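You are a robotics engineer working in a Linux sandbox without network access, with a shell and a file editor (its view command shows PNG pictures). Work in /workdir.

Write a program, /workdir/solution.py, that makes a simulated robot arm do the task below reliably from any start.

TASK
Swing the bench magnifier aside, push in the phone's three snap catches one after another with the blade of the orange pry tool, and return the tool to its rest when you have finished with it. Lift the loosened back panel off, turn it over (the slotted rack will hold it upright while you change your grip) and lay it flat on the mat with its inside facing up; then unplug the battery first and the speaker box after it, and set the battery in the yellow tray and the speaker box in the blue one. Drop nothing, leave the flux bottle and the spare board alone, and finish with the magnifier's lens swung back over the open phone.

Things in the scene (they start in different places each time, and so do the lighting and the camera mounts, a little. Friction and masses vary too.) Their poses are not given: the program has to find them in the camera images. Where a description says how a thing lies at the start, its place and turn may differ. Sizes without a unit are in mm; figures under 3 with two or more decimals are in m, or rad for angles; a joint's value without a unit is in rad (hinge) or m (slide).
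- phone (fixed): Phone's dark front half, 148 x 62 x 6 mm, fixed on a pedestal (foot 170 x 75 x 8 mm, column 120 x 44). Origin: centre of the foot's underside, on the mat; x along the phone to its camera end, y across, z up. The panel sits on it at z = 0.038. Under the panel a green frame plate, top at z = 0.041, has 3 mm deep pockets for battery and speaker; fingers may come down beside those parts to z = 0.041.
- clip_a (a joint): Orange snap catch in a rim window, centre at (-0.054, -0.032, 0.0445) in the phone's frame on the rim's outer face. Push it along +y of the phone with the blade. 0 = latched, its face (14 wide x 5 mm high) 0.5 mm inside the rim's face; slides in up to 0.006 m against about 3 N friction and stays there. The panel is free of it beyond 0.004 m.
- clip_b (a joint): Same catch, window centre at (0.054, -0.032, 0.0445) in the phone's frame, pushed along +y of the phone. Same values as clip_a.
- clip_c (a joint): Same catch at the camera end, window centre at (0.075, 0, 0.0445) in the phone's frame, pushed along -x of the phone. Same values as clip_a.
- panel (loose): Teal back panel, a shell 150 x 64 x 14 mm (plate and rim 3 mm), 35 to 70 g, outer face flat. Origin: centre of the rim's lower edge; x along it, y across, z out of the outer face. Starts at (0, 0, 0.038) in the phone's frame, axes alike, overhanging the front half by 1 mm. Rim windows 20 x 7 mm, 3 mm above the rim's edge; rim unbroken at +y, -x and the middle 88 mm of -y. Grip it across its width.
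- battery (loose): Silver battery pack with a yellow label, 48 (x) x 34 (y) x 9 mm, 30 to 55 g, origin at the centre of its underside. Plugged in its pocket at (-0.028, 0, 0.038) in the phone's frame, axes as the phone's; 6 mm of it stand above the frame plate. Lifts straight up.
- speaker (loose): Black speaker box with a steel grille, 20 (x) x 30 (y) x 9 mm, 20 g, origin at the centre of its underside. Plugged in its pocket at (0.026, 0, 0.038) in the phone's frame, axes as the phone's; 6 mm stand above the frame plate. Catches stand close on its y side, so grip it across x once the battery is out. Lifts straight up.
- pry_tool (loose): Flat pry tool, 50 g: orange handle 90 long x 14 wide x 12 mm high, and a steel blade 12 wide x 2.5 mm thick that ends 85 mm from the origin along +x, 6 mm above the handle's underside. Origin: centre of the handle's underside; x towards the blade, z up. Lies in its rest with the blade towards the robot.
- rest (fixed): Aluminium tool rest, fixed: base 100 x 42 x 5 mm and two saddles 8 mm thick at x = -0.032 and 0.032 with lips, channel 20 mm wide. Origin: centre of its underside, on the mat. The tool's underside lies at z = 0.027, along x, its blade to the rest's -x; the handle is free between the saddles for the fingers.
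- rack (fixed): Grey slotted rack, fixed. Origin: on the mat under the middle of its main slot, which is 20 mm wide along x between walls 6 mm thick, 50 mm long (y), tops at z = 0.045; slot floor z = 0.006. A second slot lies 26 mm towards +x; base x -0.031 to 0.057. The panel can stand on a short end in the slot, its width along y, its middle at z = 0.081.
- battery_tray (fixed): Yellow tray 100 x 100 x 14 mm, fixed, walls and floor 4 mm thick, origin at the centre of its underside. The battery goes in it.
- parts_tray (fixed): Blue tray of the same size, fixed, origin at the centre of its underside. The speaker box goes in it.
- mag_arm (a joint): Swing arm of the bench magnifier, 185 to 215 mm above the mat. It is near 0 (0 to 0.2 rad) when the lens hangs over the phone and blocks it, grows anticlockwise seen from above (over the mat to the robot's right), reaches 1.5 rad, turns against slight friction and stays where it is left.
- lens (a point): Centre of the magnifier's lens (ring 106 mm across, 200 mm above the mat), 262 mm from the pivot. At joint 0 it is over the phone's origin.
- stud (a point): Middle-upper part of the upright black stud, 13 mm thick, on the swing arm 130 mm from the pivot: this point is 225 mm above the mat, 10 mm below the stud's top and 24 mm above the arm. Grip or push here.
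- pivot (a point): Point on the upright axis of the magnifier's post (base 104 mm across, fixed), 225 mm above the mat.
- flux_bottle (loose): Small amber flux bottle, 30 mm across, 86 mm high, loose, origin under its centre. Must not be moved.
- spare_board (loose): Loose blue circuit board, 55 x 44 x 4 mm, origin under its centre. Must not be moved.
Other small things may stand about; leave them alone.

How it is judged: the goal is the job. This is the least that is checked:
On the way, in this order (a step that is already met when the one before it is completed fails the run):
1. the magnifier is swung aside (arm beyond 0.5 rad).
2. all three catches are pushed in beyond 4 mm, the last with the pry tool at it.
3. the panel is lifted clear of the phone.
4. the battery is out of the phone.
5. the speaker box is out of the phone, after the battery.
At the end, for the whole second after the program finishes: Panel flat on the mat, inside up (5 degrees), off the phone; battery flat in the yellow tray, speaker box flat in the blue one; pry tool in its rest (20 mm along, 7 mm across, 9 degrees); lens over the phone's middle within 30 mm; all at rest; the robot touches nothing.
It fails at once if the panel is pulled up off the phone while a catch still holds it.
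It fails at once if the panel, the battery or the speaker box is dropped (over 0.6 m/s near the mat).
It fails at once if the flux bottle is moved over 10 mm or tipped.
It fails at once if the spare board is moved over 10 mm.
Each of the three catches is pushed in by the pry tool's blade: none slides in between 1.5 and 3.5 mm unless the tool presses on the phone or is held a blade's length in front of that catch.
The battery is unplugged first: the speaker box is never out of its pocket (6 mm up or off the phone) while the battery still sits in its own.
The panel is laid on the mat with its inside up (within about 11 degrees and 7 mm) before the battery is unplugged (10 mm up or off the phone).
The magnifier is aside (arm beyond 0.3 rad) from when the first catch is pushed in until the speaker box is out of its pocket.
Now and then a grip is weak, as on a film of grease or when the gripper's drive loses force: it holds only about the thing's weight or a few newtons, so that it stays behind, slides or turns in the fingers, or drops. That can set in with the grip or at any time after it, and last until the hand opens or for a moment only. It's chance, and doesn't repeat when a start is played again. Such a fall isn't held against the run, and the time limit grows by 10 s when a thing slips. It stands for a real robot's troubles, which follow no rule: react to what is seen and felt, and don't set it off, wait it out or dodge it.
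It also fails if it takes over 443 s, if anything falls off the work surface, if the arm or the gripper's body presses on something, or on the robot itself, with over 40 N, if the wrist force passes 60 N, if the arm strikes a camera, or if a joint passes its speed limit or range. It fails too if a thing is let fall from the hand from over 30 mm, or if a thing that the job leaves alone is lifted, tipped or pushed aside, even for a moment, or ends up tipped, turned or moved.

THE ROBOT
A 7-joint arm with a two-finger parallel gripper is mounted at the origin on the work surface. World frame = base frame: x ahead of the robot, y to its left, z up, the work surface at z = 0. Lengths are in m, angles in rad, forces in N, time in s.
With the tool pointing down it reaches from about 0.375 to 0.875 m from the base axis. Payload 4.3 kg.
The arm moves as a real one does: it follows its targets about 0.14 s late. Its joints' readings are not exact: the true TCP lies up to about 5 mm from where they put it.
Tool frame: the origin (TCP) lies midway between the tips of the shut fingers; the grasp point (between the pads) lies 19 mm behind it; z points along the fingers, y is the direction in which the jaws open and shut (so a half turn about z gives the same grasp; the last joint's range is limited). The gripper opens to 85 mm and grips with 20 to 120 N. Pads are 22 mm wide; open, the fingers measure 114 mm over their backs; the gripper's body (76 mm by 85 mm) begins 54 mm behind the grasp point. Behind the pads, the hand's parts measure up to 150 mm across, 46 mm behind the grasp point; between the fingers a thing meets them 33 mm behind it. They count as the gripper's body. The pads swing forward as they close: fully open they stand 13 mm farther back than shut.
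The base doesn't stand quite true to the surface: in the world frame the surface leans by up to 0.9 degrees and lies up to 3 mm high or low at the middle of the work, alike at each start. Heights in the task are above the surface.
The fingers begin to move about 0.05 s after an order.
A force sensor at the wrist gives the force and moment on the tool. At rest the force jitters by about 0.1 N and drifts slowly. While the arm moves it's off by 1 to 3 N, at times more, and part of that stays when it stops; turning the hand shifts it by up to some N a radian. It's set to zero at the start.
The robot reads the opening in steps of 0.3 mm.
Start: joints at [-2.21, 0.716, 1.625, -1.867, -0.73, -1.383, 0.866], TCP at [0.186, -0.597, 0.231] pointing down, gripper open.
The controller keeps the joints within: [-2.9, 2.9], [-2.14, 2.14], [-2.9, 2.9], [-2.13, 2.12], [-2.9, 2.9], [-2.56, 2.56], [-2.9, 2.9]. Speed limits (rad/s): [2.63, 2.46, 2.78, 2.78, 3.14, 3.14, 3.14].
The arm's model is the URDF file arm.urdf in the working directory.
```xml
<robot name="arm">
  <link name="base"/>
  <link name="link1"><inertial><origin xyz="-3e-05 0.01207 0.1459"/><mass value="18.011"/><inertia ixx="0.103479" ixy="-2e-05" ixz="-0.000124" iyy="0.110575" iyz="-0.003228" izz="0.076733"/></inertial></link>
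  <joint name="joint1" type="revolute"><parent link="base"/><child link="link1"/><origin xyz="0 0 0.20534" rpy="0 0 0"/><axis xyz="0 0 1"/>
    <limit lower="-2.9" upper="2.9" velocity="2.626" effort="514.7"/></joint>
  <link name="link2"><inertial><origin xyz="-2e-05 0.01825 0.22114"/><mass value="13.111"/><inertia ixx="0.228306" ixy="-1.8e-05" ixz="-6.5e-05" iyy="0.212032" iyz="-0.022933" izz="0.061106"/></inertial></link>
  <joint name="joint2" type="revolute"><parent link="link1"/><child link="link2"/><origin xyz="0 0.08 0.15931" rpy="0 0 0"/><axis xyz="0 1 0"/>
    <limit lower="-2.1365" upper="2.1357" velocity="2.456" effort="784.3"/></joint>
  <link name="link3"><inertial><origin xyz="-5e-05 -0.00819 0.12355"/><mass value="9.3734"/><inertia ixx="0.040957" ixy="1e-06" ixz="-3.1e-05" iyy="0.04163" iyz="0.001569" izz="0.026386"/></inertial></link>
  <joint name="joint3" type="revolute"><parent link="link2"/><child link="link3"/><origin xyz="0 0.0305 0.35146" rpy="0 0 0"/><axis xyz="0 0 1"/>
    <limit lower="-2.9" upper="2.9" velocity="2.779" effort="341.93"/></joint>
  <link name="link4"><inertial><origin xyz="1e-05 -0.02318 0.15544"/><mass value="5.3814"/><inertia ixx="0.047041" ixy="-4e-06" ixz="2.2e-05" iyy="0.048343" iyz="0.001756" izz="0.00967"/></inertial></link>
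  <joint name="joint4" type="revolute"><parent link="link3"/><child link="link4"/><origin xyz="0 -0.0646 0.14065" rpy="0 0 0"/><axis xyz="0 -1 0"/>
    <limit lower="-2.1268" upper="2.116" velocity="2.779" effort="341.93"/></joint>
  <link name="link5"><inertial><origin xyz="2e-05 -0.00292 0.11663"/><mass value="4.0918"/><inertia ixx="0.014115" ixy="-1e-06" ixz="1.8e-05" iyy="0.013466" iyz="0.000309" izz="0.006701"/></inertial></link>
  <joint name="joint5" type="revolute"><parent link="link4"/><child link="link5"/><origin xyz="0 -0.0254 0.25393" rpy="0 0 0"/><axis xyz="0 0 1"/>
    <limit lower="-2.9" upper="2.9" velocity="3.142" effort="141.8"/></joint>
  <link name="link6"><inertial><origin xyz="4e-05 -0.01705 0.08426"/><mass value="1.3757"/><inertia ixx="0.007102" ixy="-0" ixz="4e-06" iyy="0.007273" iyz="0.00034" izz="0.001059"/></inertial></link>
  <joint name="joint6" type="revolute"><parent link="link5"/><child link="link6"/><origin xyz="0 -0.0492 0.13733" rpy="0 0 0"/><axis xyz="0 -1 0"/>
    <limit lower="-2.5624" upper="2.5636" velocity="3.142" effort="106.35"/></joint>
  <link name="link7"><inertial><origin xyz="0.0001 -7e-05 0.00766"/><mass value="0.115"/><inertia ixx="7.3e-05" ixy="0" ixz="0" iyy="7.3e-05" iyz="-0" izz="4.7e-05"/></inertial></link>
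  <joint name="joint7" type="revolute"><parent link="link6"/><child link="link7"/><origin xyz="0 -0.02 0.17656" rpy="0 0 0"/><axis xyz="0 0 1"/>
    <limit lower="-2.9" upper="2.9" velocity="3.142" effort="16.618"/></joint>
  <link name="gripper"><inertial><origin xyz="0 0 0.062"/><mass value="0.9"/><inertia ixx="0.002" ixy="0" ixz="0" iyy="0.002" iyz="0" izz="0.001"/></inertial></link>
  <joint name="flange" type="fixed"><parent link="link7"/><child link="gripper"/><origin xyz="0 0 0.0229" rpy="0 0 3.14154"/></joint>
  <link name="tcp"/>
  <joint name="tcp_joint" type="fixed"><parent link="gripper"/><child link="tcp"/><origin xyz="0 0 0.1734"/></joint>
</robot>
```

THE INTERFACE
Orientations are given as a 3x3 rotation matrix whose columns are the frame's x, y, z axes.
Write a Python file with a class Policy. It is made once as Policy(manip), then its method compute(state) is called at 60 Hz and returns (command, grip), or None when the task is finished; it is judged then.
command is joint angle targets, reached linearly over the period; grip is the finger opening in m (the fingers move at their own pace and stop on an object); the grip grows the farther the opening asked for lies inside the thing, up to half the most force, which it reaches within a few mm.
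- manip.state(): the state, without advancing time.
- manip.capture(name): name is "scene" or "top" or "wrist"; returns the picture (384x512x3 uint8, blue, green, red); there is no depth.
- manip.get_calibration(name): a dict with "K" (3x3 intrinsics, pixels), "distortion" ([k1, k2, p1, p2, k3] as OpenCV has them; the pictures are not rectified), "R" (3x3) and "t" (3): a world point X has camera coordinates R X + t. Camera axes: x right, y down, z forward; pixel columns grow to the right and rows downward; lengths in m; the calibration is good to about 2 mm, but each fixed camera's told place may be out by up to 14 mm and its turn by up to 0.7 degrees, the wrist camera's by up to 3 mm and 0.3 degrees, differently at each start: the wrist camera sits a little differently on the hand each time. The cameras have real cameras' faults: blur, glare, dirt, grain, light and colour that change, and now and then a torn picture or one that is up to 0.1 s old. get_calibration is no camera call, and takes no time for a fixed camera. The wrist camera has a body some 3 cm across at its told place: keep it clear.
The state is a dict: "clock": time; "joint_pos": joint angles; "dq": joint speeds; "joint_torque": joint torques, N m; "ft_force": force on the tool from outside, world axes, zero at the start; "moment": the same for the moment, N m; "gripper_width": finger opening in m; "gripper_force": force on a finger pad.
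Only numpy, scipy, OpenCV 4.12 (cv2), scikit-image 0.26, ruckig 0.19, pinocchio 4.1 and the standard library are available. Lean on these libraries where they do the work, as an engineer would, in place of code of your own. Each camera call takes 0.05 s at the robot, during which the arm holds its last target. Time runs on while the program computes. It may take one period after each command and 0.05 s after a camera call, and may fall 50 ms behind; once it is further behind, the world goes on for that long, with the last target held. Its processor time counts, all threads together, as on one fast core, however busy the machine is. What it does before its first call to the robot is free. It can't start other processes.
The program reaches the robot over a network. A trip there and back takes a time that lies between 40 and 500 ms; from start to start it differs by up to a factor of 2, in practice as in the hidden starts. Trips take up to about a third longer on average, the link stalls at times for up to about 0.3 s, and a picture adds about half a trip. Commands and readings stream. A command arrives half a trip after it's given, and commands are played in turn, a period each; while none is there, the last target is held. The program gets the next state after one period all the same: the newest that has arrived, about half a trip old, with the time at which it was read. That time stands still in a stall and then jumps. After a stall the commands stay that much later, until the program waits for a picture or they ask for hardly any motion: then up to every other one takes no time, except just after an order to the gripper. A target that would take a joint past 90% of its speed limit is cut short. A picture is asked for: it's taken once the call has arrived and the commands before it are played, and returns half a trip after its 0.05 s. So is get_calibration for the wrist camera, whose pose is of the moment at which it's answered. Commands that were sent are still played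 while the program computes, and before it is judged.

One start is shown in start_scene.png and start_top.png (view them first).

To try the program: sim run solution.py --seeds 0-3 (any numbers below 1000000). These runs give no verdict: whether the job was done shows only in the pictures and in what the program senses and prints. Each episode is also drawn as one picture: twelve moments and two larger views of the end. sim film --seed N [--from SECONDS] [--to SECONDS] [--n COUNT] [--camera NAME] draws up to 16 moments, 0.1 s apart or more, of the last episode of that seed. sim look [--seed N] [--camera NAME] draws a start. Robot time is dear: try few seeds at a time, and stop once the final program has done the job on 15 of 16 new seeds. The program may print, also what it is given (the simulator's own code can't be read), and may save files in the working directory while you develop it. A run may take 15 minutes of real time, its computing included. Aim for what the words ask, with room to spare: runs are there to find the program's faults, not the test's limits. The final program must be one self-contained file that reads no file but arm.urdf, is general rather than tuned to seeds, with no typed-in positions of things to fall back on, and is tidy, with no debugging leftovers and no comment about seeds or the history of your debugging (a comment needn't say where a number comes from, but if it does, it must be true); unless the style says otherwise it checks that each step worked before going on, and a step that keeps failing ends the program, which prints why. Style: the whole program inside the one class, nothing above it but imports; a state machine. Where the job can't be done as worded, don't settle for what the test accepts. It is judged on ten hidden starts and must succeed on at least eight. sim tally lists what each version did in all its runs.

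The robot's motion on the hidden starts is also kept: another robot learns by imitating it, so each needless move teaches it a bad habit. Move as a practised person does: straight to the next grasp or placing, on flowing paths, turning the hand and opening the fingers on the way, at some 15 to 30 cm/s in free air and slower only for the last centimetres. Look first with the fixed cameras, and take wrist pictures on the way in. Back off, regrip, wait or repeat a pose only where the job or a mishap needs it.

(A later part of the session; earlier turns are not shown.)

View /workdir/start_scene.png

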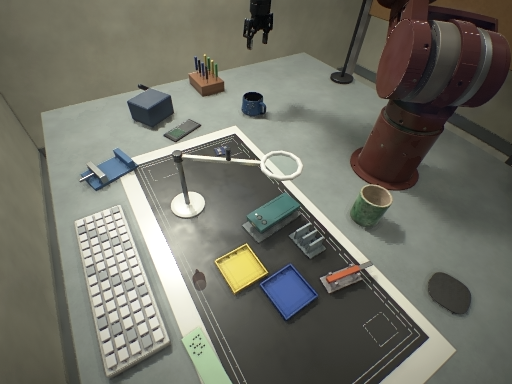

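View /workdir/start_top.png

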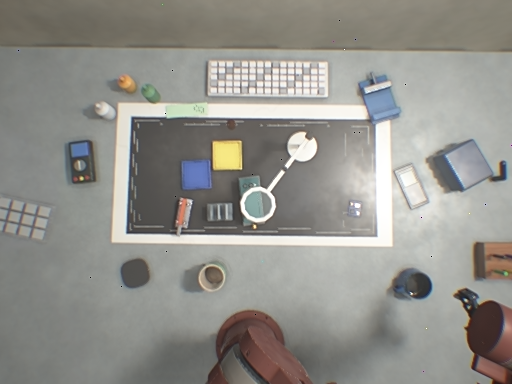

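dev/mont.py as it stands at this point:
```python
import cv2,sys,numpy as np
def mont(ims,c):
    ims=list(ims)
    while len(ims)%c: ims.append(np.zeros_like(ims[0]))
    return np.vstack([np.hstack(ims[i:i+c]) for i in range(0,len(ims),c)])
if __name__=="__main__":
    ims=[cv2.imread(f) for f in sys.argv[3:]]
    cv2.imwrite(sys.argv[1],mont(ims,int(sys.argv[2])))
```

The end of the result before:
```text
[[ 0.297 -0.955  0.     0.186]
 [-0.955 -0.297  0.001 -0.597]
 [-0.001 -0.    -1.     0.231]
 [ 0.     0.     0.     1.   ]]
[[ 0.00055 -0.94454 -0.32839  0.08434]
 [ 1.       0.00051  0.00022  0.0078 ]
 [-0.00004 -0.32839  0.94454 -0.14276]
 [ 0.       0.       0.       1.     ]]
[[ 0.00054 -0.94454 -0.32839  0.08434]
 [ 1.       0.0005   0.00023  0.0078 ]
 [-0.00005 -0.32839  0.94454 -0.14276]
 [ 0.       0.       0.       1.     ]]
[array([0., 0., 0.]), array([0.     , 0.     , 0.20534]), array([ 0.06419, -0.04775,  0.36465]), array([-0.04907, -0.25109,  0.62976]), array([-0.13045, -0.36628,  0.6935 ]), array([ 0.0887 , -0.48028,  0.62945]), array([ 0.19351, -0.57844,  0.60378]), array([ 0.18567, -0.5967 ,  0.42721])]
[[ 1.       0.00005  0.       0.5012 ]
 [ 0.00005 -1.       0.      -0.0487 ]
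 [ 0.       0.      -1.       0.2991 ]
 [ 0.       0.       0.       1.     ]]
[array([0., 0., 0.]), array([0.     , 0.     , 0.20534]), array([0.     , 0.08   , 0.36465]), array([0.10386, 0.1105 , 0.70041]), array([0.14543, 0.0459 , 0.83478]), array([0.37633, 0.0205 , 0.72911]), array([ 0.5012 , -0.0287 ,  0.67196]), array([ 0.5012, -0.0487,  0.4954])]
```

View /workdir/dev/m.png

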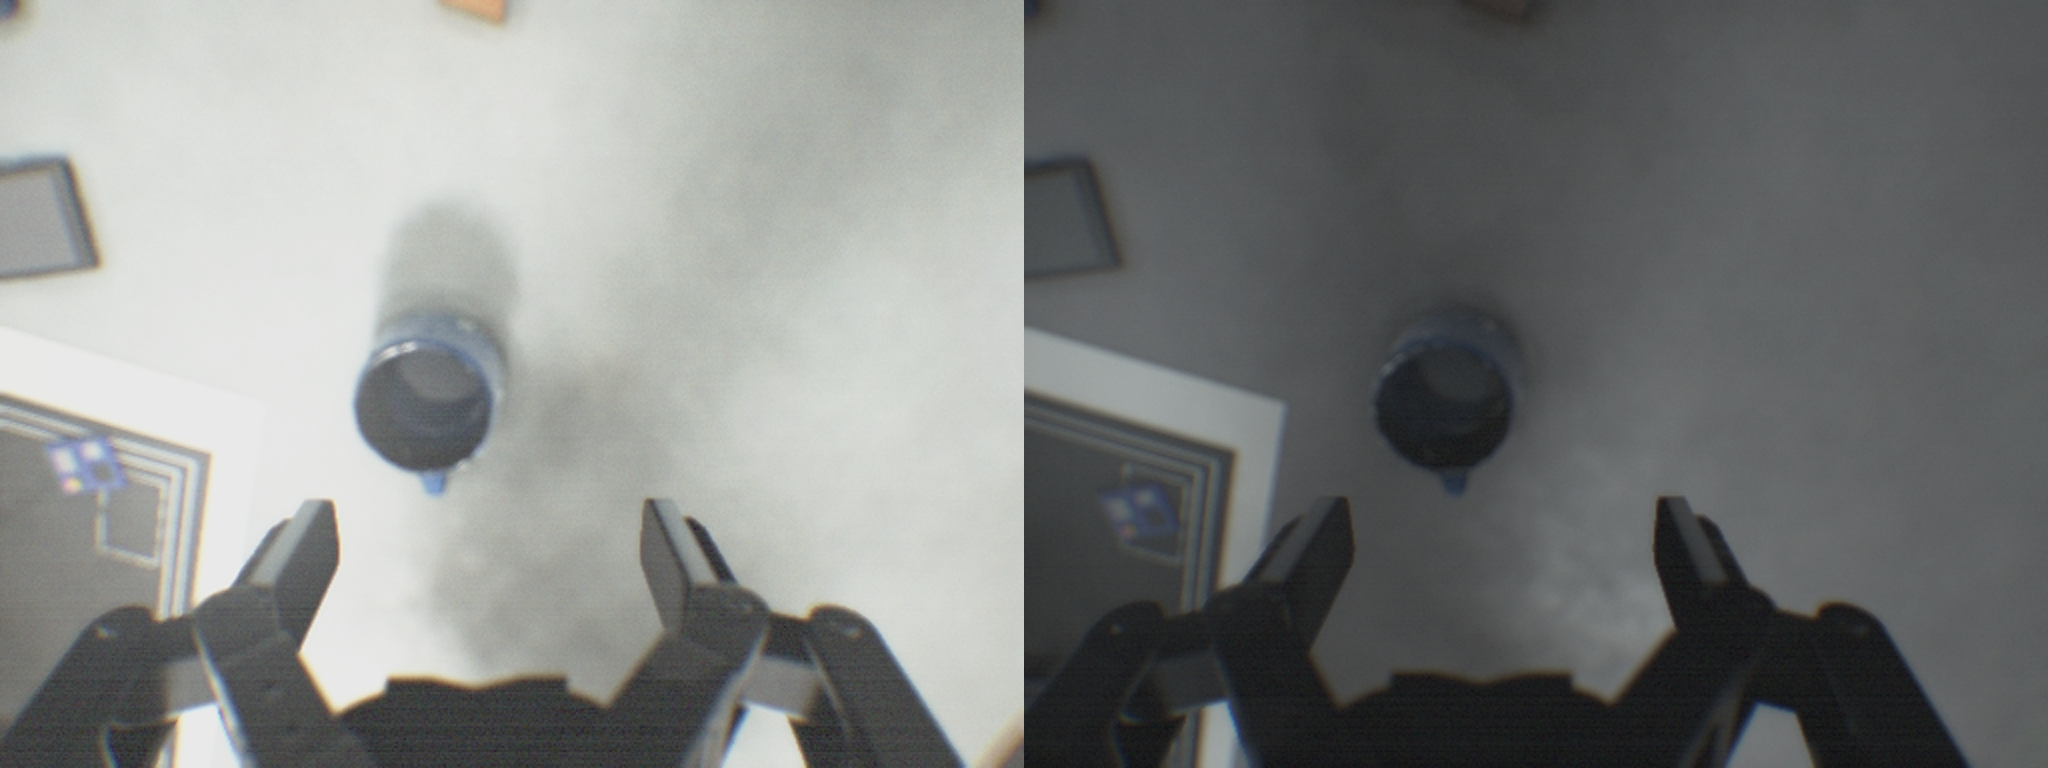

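```bash
cd /workdir/dev; cat > fx.py <<'E'
import pickle,cv2,numpy as np,time,sys
from mont import mont
np.set_printoptions(precision=3,suppress=True,linewidth=170)
CELL=.003
X=np.arange(.25,.93,CELL);Y=np.arange(-.57,.6,CELL)
def project(c,P):
    p=P@c['R'].T+c['t'];xy=p[...,:2]/p[...,2:];r2=np.minimum((xy**2).sum(-1,keepdims=True),2.5)
    k=c['distortion'];xy=xy*(1+k[0]*r2+k[1]*r2*r2)
    return xy*[c['K'][0,0],c['K'][1,1]]+c['K'][:2,2]
def rect(img,c,z):
    P=np.stack(np.broadcast_arrays(X[:,None],Y[None],z),-1)
    return cv2.remap(img,project(c,P).astype(np.float32),None,cv2.INTER_LINEAR,borderMode=cv2.BORDER_REPLICATE)
if __name__=='__main__':
  out=[]
  for s in (0,8,9,11,13,16,18,22):
    d=pickle.load(open(f'../data/s{s}.pkl','rb'))
    for cam in('top','scene'):
        im=cv2.GaussianBlur(d[cam][0].astype(np.float32),(0,0),.8)
        r=rect(im,d[cam+'_cal'],.04)[::-1,::-1]
        b,g,rr=cv2.split(r)
        f=[np.minimum(g,b)-rr,rr-np.maximum(g,b),]
        out+=[r.astype(np.uint8)]+[cv2.cvtColor(np.clip(x*2+60,0,255).astype(np.uint8),cv2.COLOR_GRAY2BGR) for x in f]
  cv2.imwrite('m.png',mont(out,6))
E
python fx.py
```

View /workdir/dev/m.png

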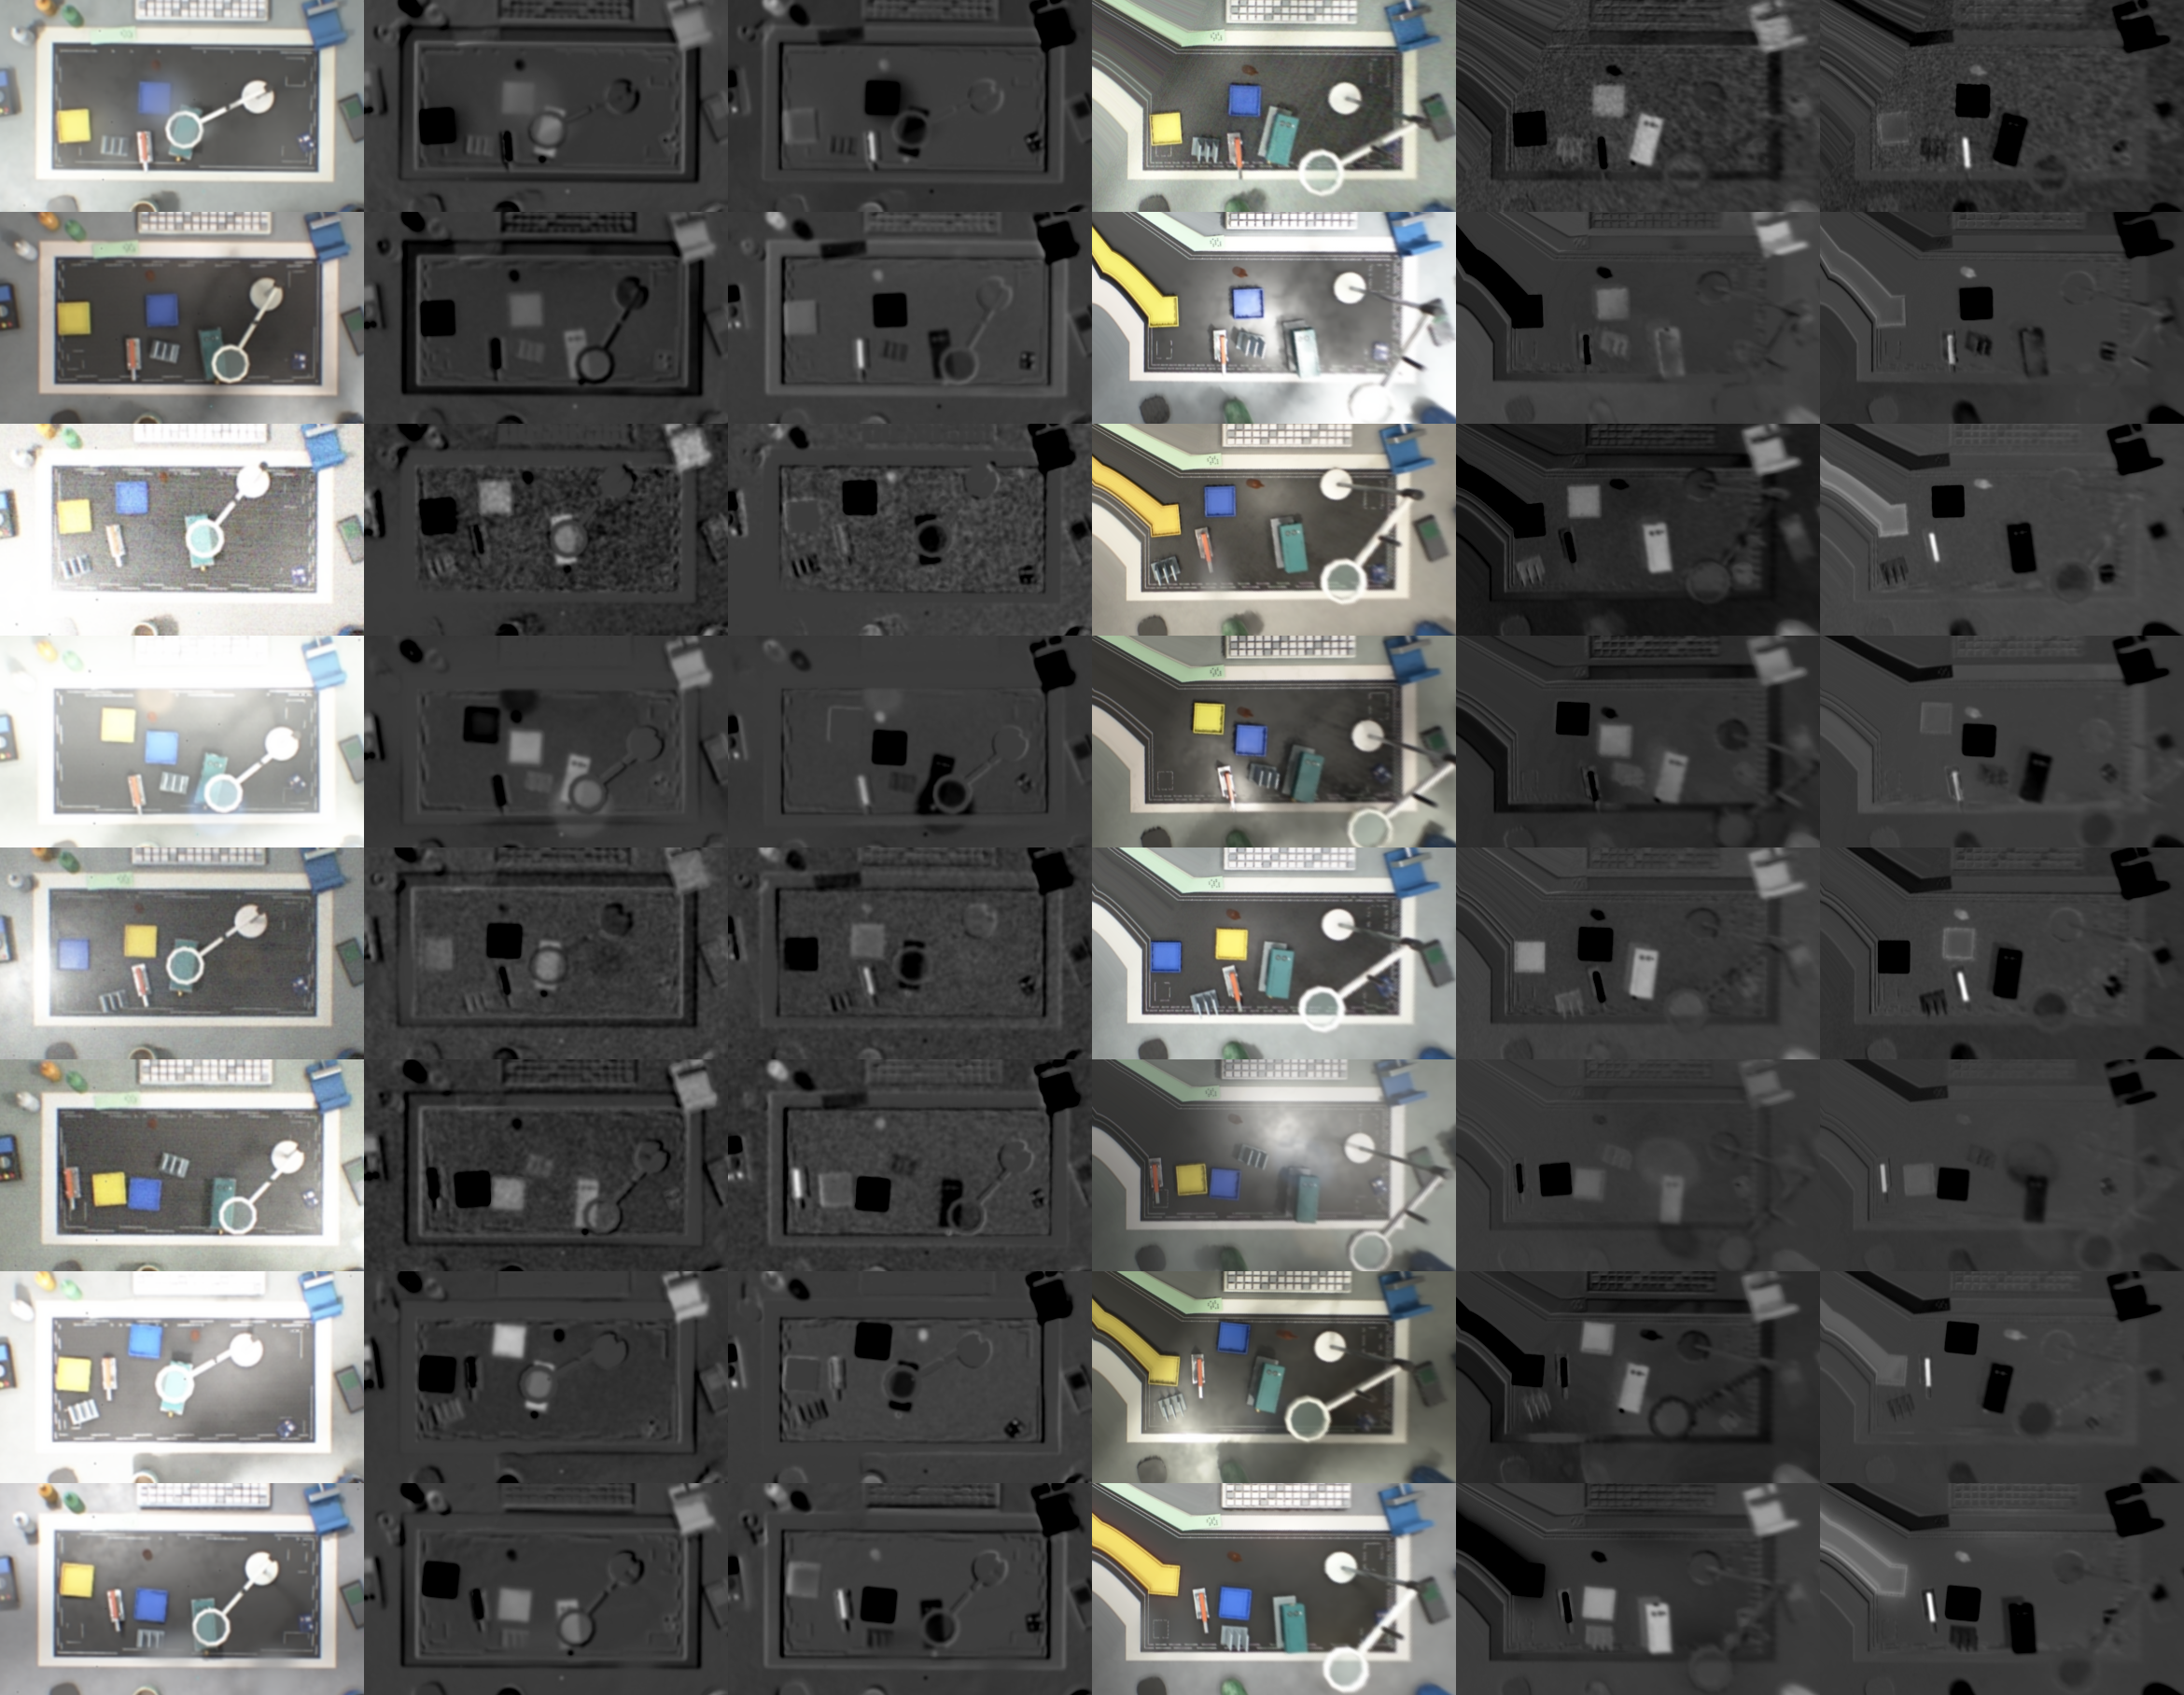

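```bash
cd /workdir/dev; cat > fx2.py <<'E'
from fx import *
def prep(img): return cv2.GaussianBlur(cv2.medianBlur(img,3).astype(np.float32)*.5+img*np.float32(.5),(0,0),.6)
def plan(img,c,z,shift=(0,0)):
    P=np.stack(np.broadcast_arrays(X[:,None]+shift[0],Y[None]+shift[1],z),-1)
    uv=project(c,P).astype(np.float32)
    ok=(uv>1).all(-1)&(uv<[510,382]).all(-1)
    return cv2.remap(img,uv,None,cv2.INTER_LINEAR,borderMode=cv2.BORDER_REPLICATE),ok
def band(im):
    g=im.mean(-1) ; h=cv2.GaussianBlur(g,(0,0),1.)-cv2.GaussianBlur(g,(0,0),4)
    return np.tanh(h/(2*np.abs(h).mean()))
def kernel(inside,yaw,r,margin=.012):
    a=np.arange(-r,r+1e-9,CELL/2)+0
    n=int(np.ceil(r/CELL));a=(np.arange(2*(2*n+1))-(2*n+.5))*CELL/2
    x,y=np.meshgrid(a,a,indexing='ij');c,s=np.cos(yaw),np.sin(yaw)
    m=inside(c*x+s*y,-s*x+c*y).astype(np.uint8)
    k=int(margin/CELL*2)*2+1
    o=cv2.dilate(m,cv2.getStructuringElement(cv2.MORPH_ELLIPSE,(k,k)))-m
    K=(m/m.sum()-o/o.sum()).astype(np.float32)
    return cv2.resize(K,None,fx=.5,fy=.5,interpolation=cv2.INTER_AREA)*4
box=lambda a,b:(lambda x,y:(abs(x)<a/2)&(abs(y)<b/2))
F=dict(yellow=lambda b,g,r:np.minimum(r,g)-b,blue=lambda b,g,r:b-(r+g)/2,teal=lambda b,g,r:np.minimum(g,b)-r-.5*np.maximum(b-g,0),orange=lambda b,g,r:r-g-.5*np.maximum(g-b-(r-g),0),white=lambda b,g,r:np.minimum(np.minimum(b,g),r))
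def survey(d):
    I={c:prep(d[c][0]) for c in('top','scene')};C={c:d[c+'_cal'] for c in I}
    t,_=plan(I['top'],C['top'],0.);s,ok=plan(I['scene'],C['scene'],0.)
    g=np.log(t.mean(-1)+20)
    gx=cv2.Sobel(g,-1,0,1,ksize=5);gy=cv2.Sobel(g,-1,1,0,ksize=5)
    gm=np.percentile(abs(gx),97)
    px=np.tanh(gx/gm).mean(1);x0,x1=px.argmin(),None
    x1=x0+80+px[x0+80:].argmax()
    py=np.tanh(gy/gm)[x0:x1].mean(0);y0=py[:len(py)//2].argmin();y1=len(py)//2+py[len(py)//2:].argmax()
    mat=np.zeros(g.shape,bool);mat[x0:x1,y0:y1]=1
    bt=band(t);bs=band(s)*ok
    bt=bt*cv2.dilate(mat.astype(np.uint8),np.ones((35,35),np.uint8))
    R=cv2.matchTemplate(cv2.copyMakeBorder(bs,16,16,16,16,cv2.BORDER_CONSTANT),bt,cv2.TM_CCORR)
    sh=(np.array(np.unravel_index(R.argmax(),R.shape))-16)*CELL
    free=mat.copy()
    def search(feat,z,inside,r,yaws,clear,cams=('top','scene'),mask=None,margin=.012):
        f=0;w=0
        for c in cams:
            p,ok=plan(F[feat](*cv2.split(I[c])),C[c],z,sh if c=='scene' else (0,0));f=f+p*ok;w=w+ok
        f=(f/np.maximum(w,1)).astype(np.float32)
        R=np.array([cv2.filter2D(f,-1,kernel(inside,a,r,margin)) for a in yaws])
        R=np.where(free if mask is None else mask,R,-99)
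        k,i,j=np.unravel_index(R.argmax(),R.shape)
        cv2.circle(free.view(np.uint8),(int(j),int(i)),int(clear/CELL),0,-1)
        R2=np.where(np.hypot(X[:,None]-X[i],Y[None]-Y[j])>.05,R,-99).max()
        return np.array([X[i],Y[j],yaws[k],R.max(),R2])
    o={}
    o['yellow']=search('yellow',.014,box(.1,.1),.09,np.radians(np.arange(-45,45,9)),.07)
    o['blue']=search('blue',.014,box(.1,.1),.09,np.radians(np.arange(-45,45,9)),.07)
    o['phone']=search('teal',.048,box(.15,.064),.1,np.radians(np.arange(-40,41,4)),.07)
    o['tool']=search('orange',.037,box(.09,.014),.06,np.radians(np.arange(-40,41,4)),.055)
    D=np.hypot(X[:,None]-o['phone'][0],Y[None]-o['phone'][1])
    o['pivot']=search('white',.01,lambda x,y:np.hypot(x,y)<.052,.07,[0],.08,mask=mat&(abs(D-.262)<.03))
    D2=np.hypot(X[:,None]-o['pivot'][0],Y[None]-o['pivot'][1])
    o['lens']=search('white',.2,lambda x,y:abs(np.hypot(x,y)-.048)<.005,.07,[0],.0,cams=('top',),mask=(abs(D2-.262)<.02)&(D<.1),margin=.009)
    o['bottle']=search('orange',.035,lambda x,y:np.hypot(x,y)<.015,.03,[0],.03)
    o['rack']=search('white',.042,lambda x,y:(abs(x)<.025)&(abs(y)<.035)&(abs((y+.013)%.026-.013)<.004),.06,np.radians(np.arange(-45,46,5)),.0,mask=free&(D>.11)&(cv2.erode(mat.view(np.uint8),np.ones((13,13),np.uint8))>0))
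    return o,(X[x0],X[x1],Y[y0],Y[y1]),sh
if __name__=='__main__':
  out=[];A={}
  for s in range(24):
    d=pickle.load(open(f'../data/s{s}.pkl','rb'));t=time.process_time()
    o,mat,sh=survey(d);print(s,round(time.process_time()-t,2),np.array(mat),sh,' '.join(f'{k}:{v[3]:.0f}/{v[4]:.0f}' for k,v in o.items()))
    A[s]=o
    im=cv2.resize(d['top'][0],None,fx=2,fy=2)
    for k,v in o.items():
        z=.2 if k=='lens' else .04
        p=project(d['top_cal'],np.array([[v[0],v[1],z],[v[0]+.05*np.cos(v[2]),v[1]+.05*np.sin(v[2]),z]]))*2
        cv2.line(im,tuple(p[0].astype(int)),tuple(p[1].astype(int)),(0,255,0));cv2.putText(im,k[:2],tuple(p[0].astype(int)),0,.5,(0,0,255),2)
    out.append(im[200:520,220:800])
  cv2.imwrite('m.png',mont(out,4))
  for k in o:
    a=np.array([A[s][k][:3] for s in A]);print(k,a.min(0),a.max(0))
  pickle.dump(A,open('layouts.pkl','wb'))
E
OMP_NUM_THREADS=1 python fx2.py
```

View /workdir/dev/m.png

```text
0 2.55 [ 0.379  0.799 -0.438  0.444] [-0.021 -0.009] yellow:70/23 blue:55/20 phone:25/20 tool:52/22 pivot:118/26 lens:69/10 bottle:15/13 rack:49/18
1 2.43 [ 0.361  0.775 -0.414  0.459] [ 0.018 -0.021] yellow:94/35 blue:90/32 phone:27/23 tool:54/20 pivot:118/23 lens:72/8 bottle:19/12 rack:49/24
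2 2.45 [ 0.385  0.805 -0.438  0.447] [-0.018  0.003] yellow:81/25 blue:76/22 phone:31/26 tool:38/13 pivot:26/22 lens:5/5 bottle:20/20 rack:28/25
3 2.45 [ 0.373  0.79  -0.453  0.429] [0.003 0.012] yellow:75/33 blue:66/31 phone:28/22 tool:55/22 pivot:128/21 lens:87/13 bottle:15/14 rack:55/24
4 2.41 [ 0.364  0.778 -0.432  0.438] [ 0.003 -0.015] yellow:74/27 blue:71/25 phone:25/17 tool:33/16 pivot:113/19 lens:86/9 bottle:15/9 rack:36/21
5 2.43 [ 0.373  0.787 -0.435  0.438] [ 0.003 -0.012] yellow:65/22 blue:69/23 phone:24/18 tool:43/18 pivot:121/20 lens:70/7 bottle:15/15 rack:43/23
6 2.4 [ 0.367  0.787 -0.447  0.432] [0.009 0.003] yellow:79/27 blue:73/24 phone:22/16 tool:42/18 pivot:117/36 lens:90/7 bottle:17/10 rack:43/20
7 2.43 [ 0.373  0.79  -0.441  0.438] [-0.012  0.006] yellow:74/25 blue:69/26 phone:23/22 tool:51/23 pivot:109/27 lens:88/13 bottle:11/11 rack:44/18
8 2.39 [ 0.373  0.793 -0.447  0.435] [0.009 0.   ] yellow:77/25 blue:46/22 phone:20/16 tool:40/18 pivot:17/13 lens:9/7 bottle:18/11 rack:54/28
9 2.39 [ 0.388  0.802 -0.432  0.444] [-0.021 -0.003] yellow:53/21 blue:62/19 phone:26/21 tool:33/17 pivot:95/23 lens:53/5 bottle:23/14 rack:56/21
10 2.4 [ 0.37   0.787 -0.432  0.444] [0. 0.] yellow:79/41 blue:75/38 phone:27/22 tool:51/20 pivot:126/38 lens:81/8 bottle:18/16 rack:44/18
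11 2.37 [ 0.355  0.769 -0.438  0.438] [ 0.012 -0.012] yellow:48/20 blue:49/22 phone:16/12 tool:26/11 pivot:90/28 lens:45/5 bottle:18/9 rack:49/16
12 2.44 [ 0.373  0.79  -0.426  0.45 ] [ 0.    -0.012] yellow:81/28 blue:71/24 phone:23/16 tool:53/22 pivot:97/20 lens:86/8 bottle:12/10 rack:54/23
13 2.38 [ 0.385  0.805 -0.432  0.453] [-0.021 -0.012] yellow:73/22 blue:60/19 phone:23/23 tool:49/20 pivot:117/20 lens:86/9 bottle:15/12 rack:43/20
14 2.39 [ 0.367  0.787 -0.429  0.453] [ 0.    -0.003] yellow:76/23 blue:74/22 phone:27/20 tool:56/24 pivot:111/19 lens:73/7 bottle:16/12 rack:51/23
15 2.38 [ 0.37   0.79  -0.432  0.45 ] [-0.003 -0.009] yellow:73/22 blue:70/22 phone:24/24 tool:21/12 pivot:19/18 lens:12/8 bottle:16/13 rack:44/22
16 2.41 [ 0.361  0.781 -0.45   0.426] [0.015 0.021] yellow:72/25 blue:66/24 phone:31/27 tool:20/12 pivot:22/17 lens:12/11 bottle:11/9 rack:37/20
17 2.41 [ 0.355  0.772 -0.426  0.453] [ 0.024 -0.015] yellow:69/33 blue:73/30 phone:26/18 tool:38/15 pivot:127/25 lens:87/11 bottle:21/18 rack:60/18
18 2.39 [ 0.379  0.79  -0.426  0.444] [ 0.    -0.003] yellow:49/22 blue:61/21 phone:21/20 tool:34/15 pivot:100/25 lens:35/4 bottle:21/13 rack:40/24
19 2.42 [ 0.385  0.799 -0.42   0.453] [-0.021 -0.012] yellow:69/24 blue:58/23 phone:30/25 tool:53/20 pivot:24/21 lens:2/2 bottle:14/14 rack:55/25
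20 2.49 [ 0.367  0.787 -0.456  0.429] [0.    0.003] yellow:68/32 blue:62/29 phone:20/17 tool:50/21 pivot:22/20 lens:6/4 bottle:16/9 rack:33/24
21 2.46 [ 0.385  0.805 -0.429  0.459] [-0.018 -0.021] yellow:51/20 blue:45/17 phone:17/16 tool:19/9 pivot:15/11 lens:13/8 bottle:14/11 rack:34/23
22 2.43 [ 0.367  0.787 -0.444  0.438] [-0.009  0.009] yellow:74/27 blue:84/32 phone:31/25 tool:45/14 pivot:21/19 lens:6/4 bottle:18/16 rack:39/31
23 2.46 [ 0.373  0.79  -0.447  0.432] [-0.009  0.012] yellow:80/23 blue:63/24 phone:30/23 tool:54/20 pivot:18/16 lens:9/4 bottle:17/14 rack:34/25
yellow [ 0.502  0.081 -0.157] [0.712 0.375 0.157]
blue [ 0.499  0.075 -0.157] [0.718 0.372 0.157]
phone [ 0.46  -0.117 -0.209] [0.712 0.426 0.209]
tool [ 0.421  0.027 -0.279] [0.607 0.396 0.349]
pivot [ 0.373 -0.324  0.   ] [0.796 0.456 0.   ]
lens [ 0.424 -0.123  0.   ] [0.721 0.423 0.   ]
bottle [ 0.397 -0.105  0.   ] [0.757 0.222 0.   ]
rack [ 0.415 -0.3   -0.436] [0.616 0.369 0.349]
```

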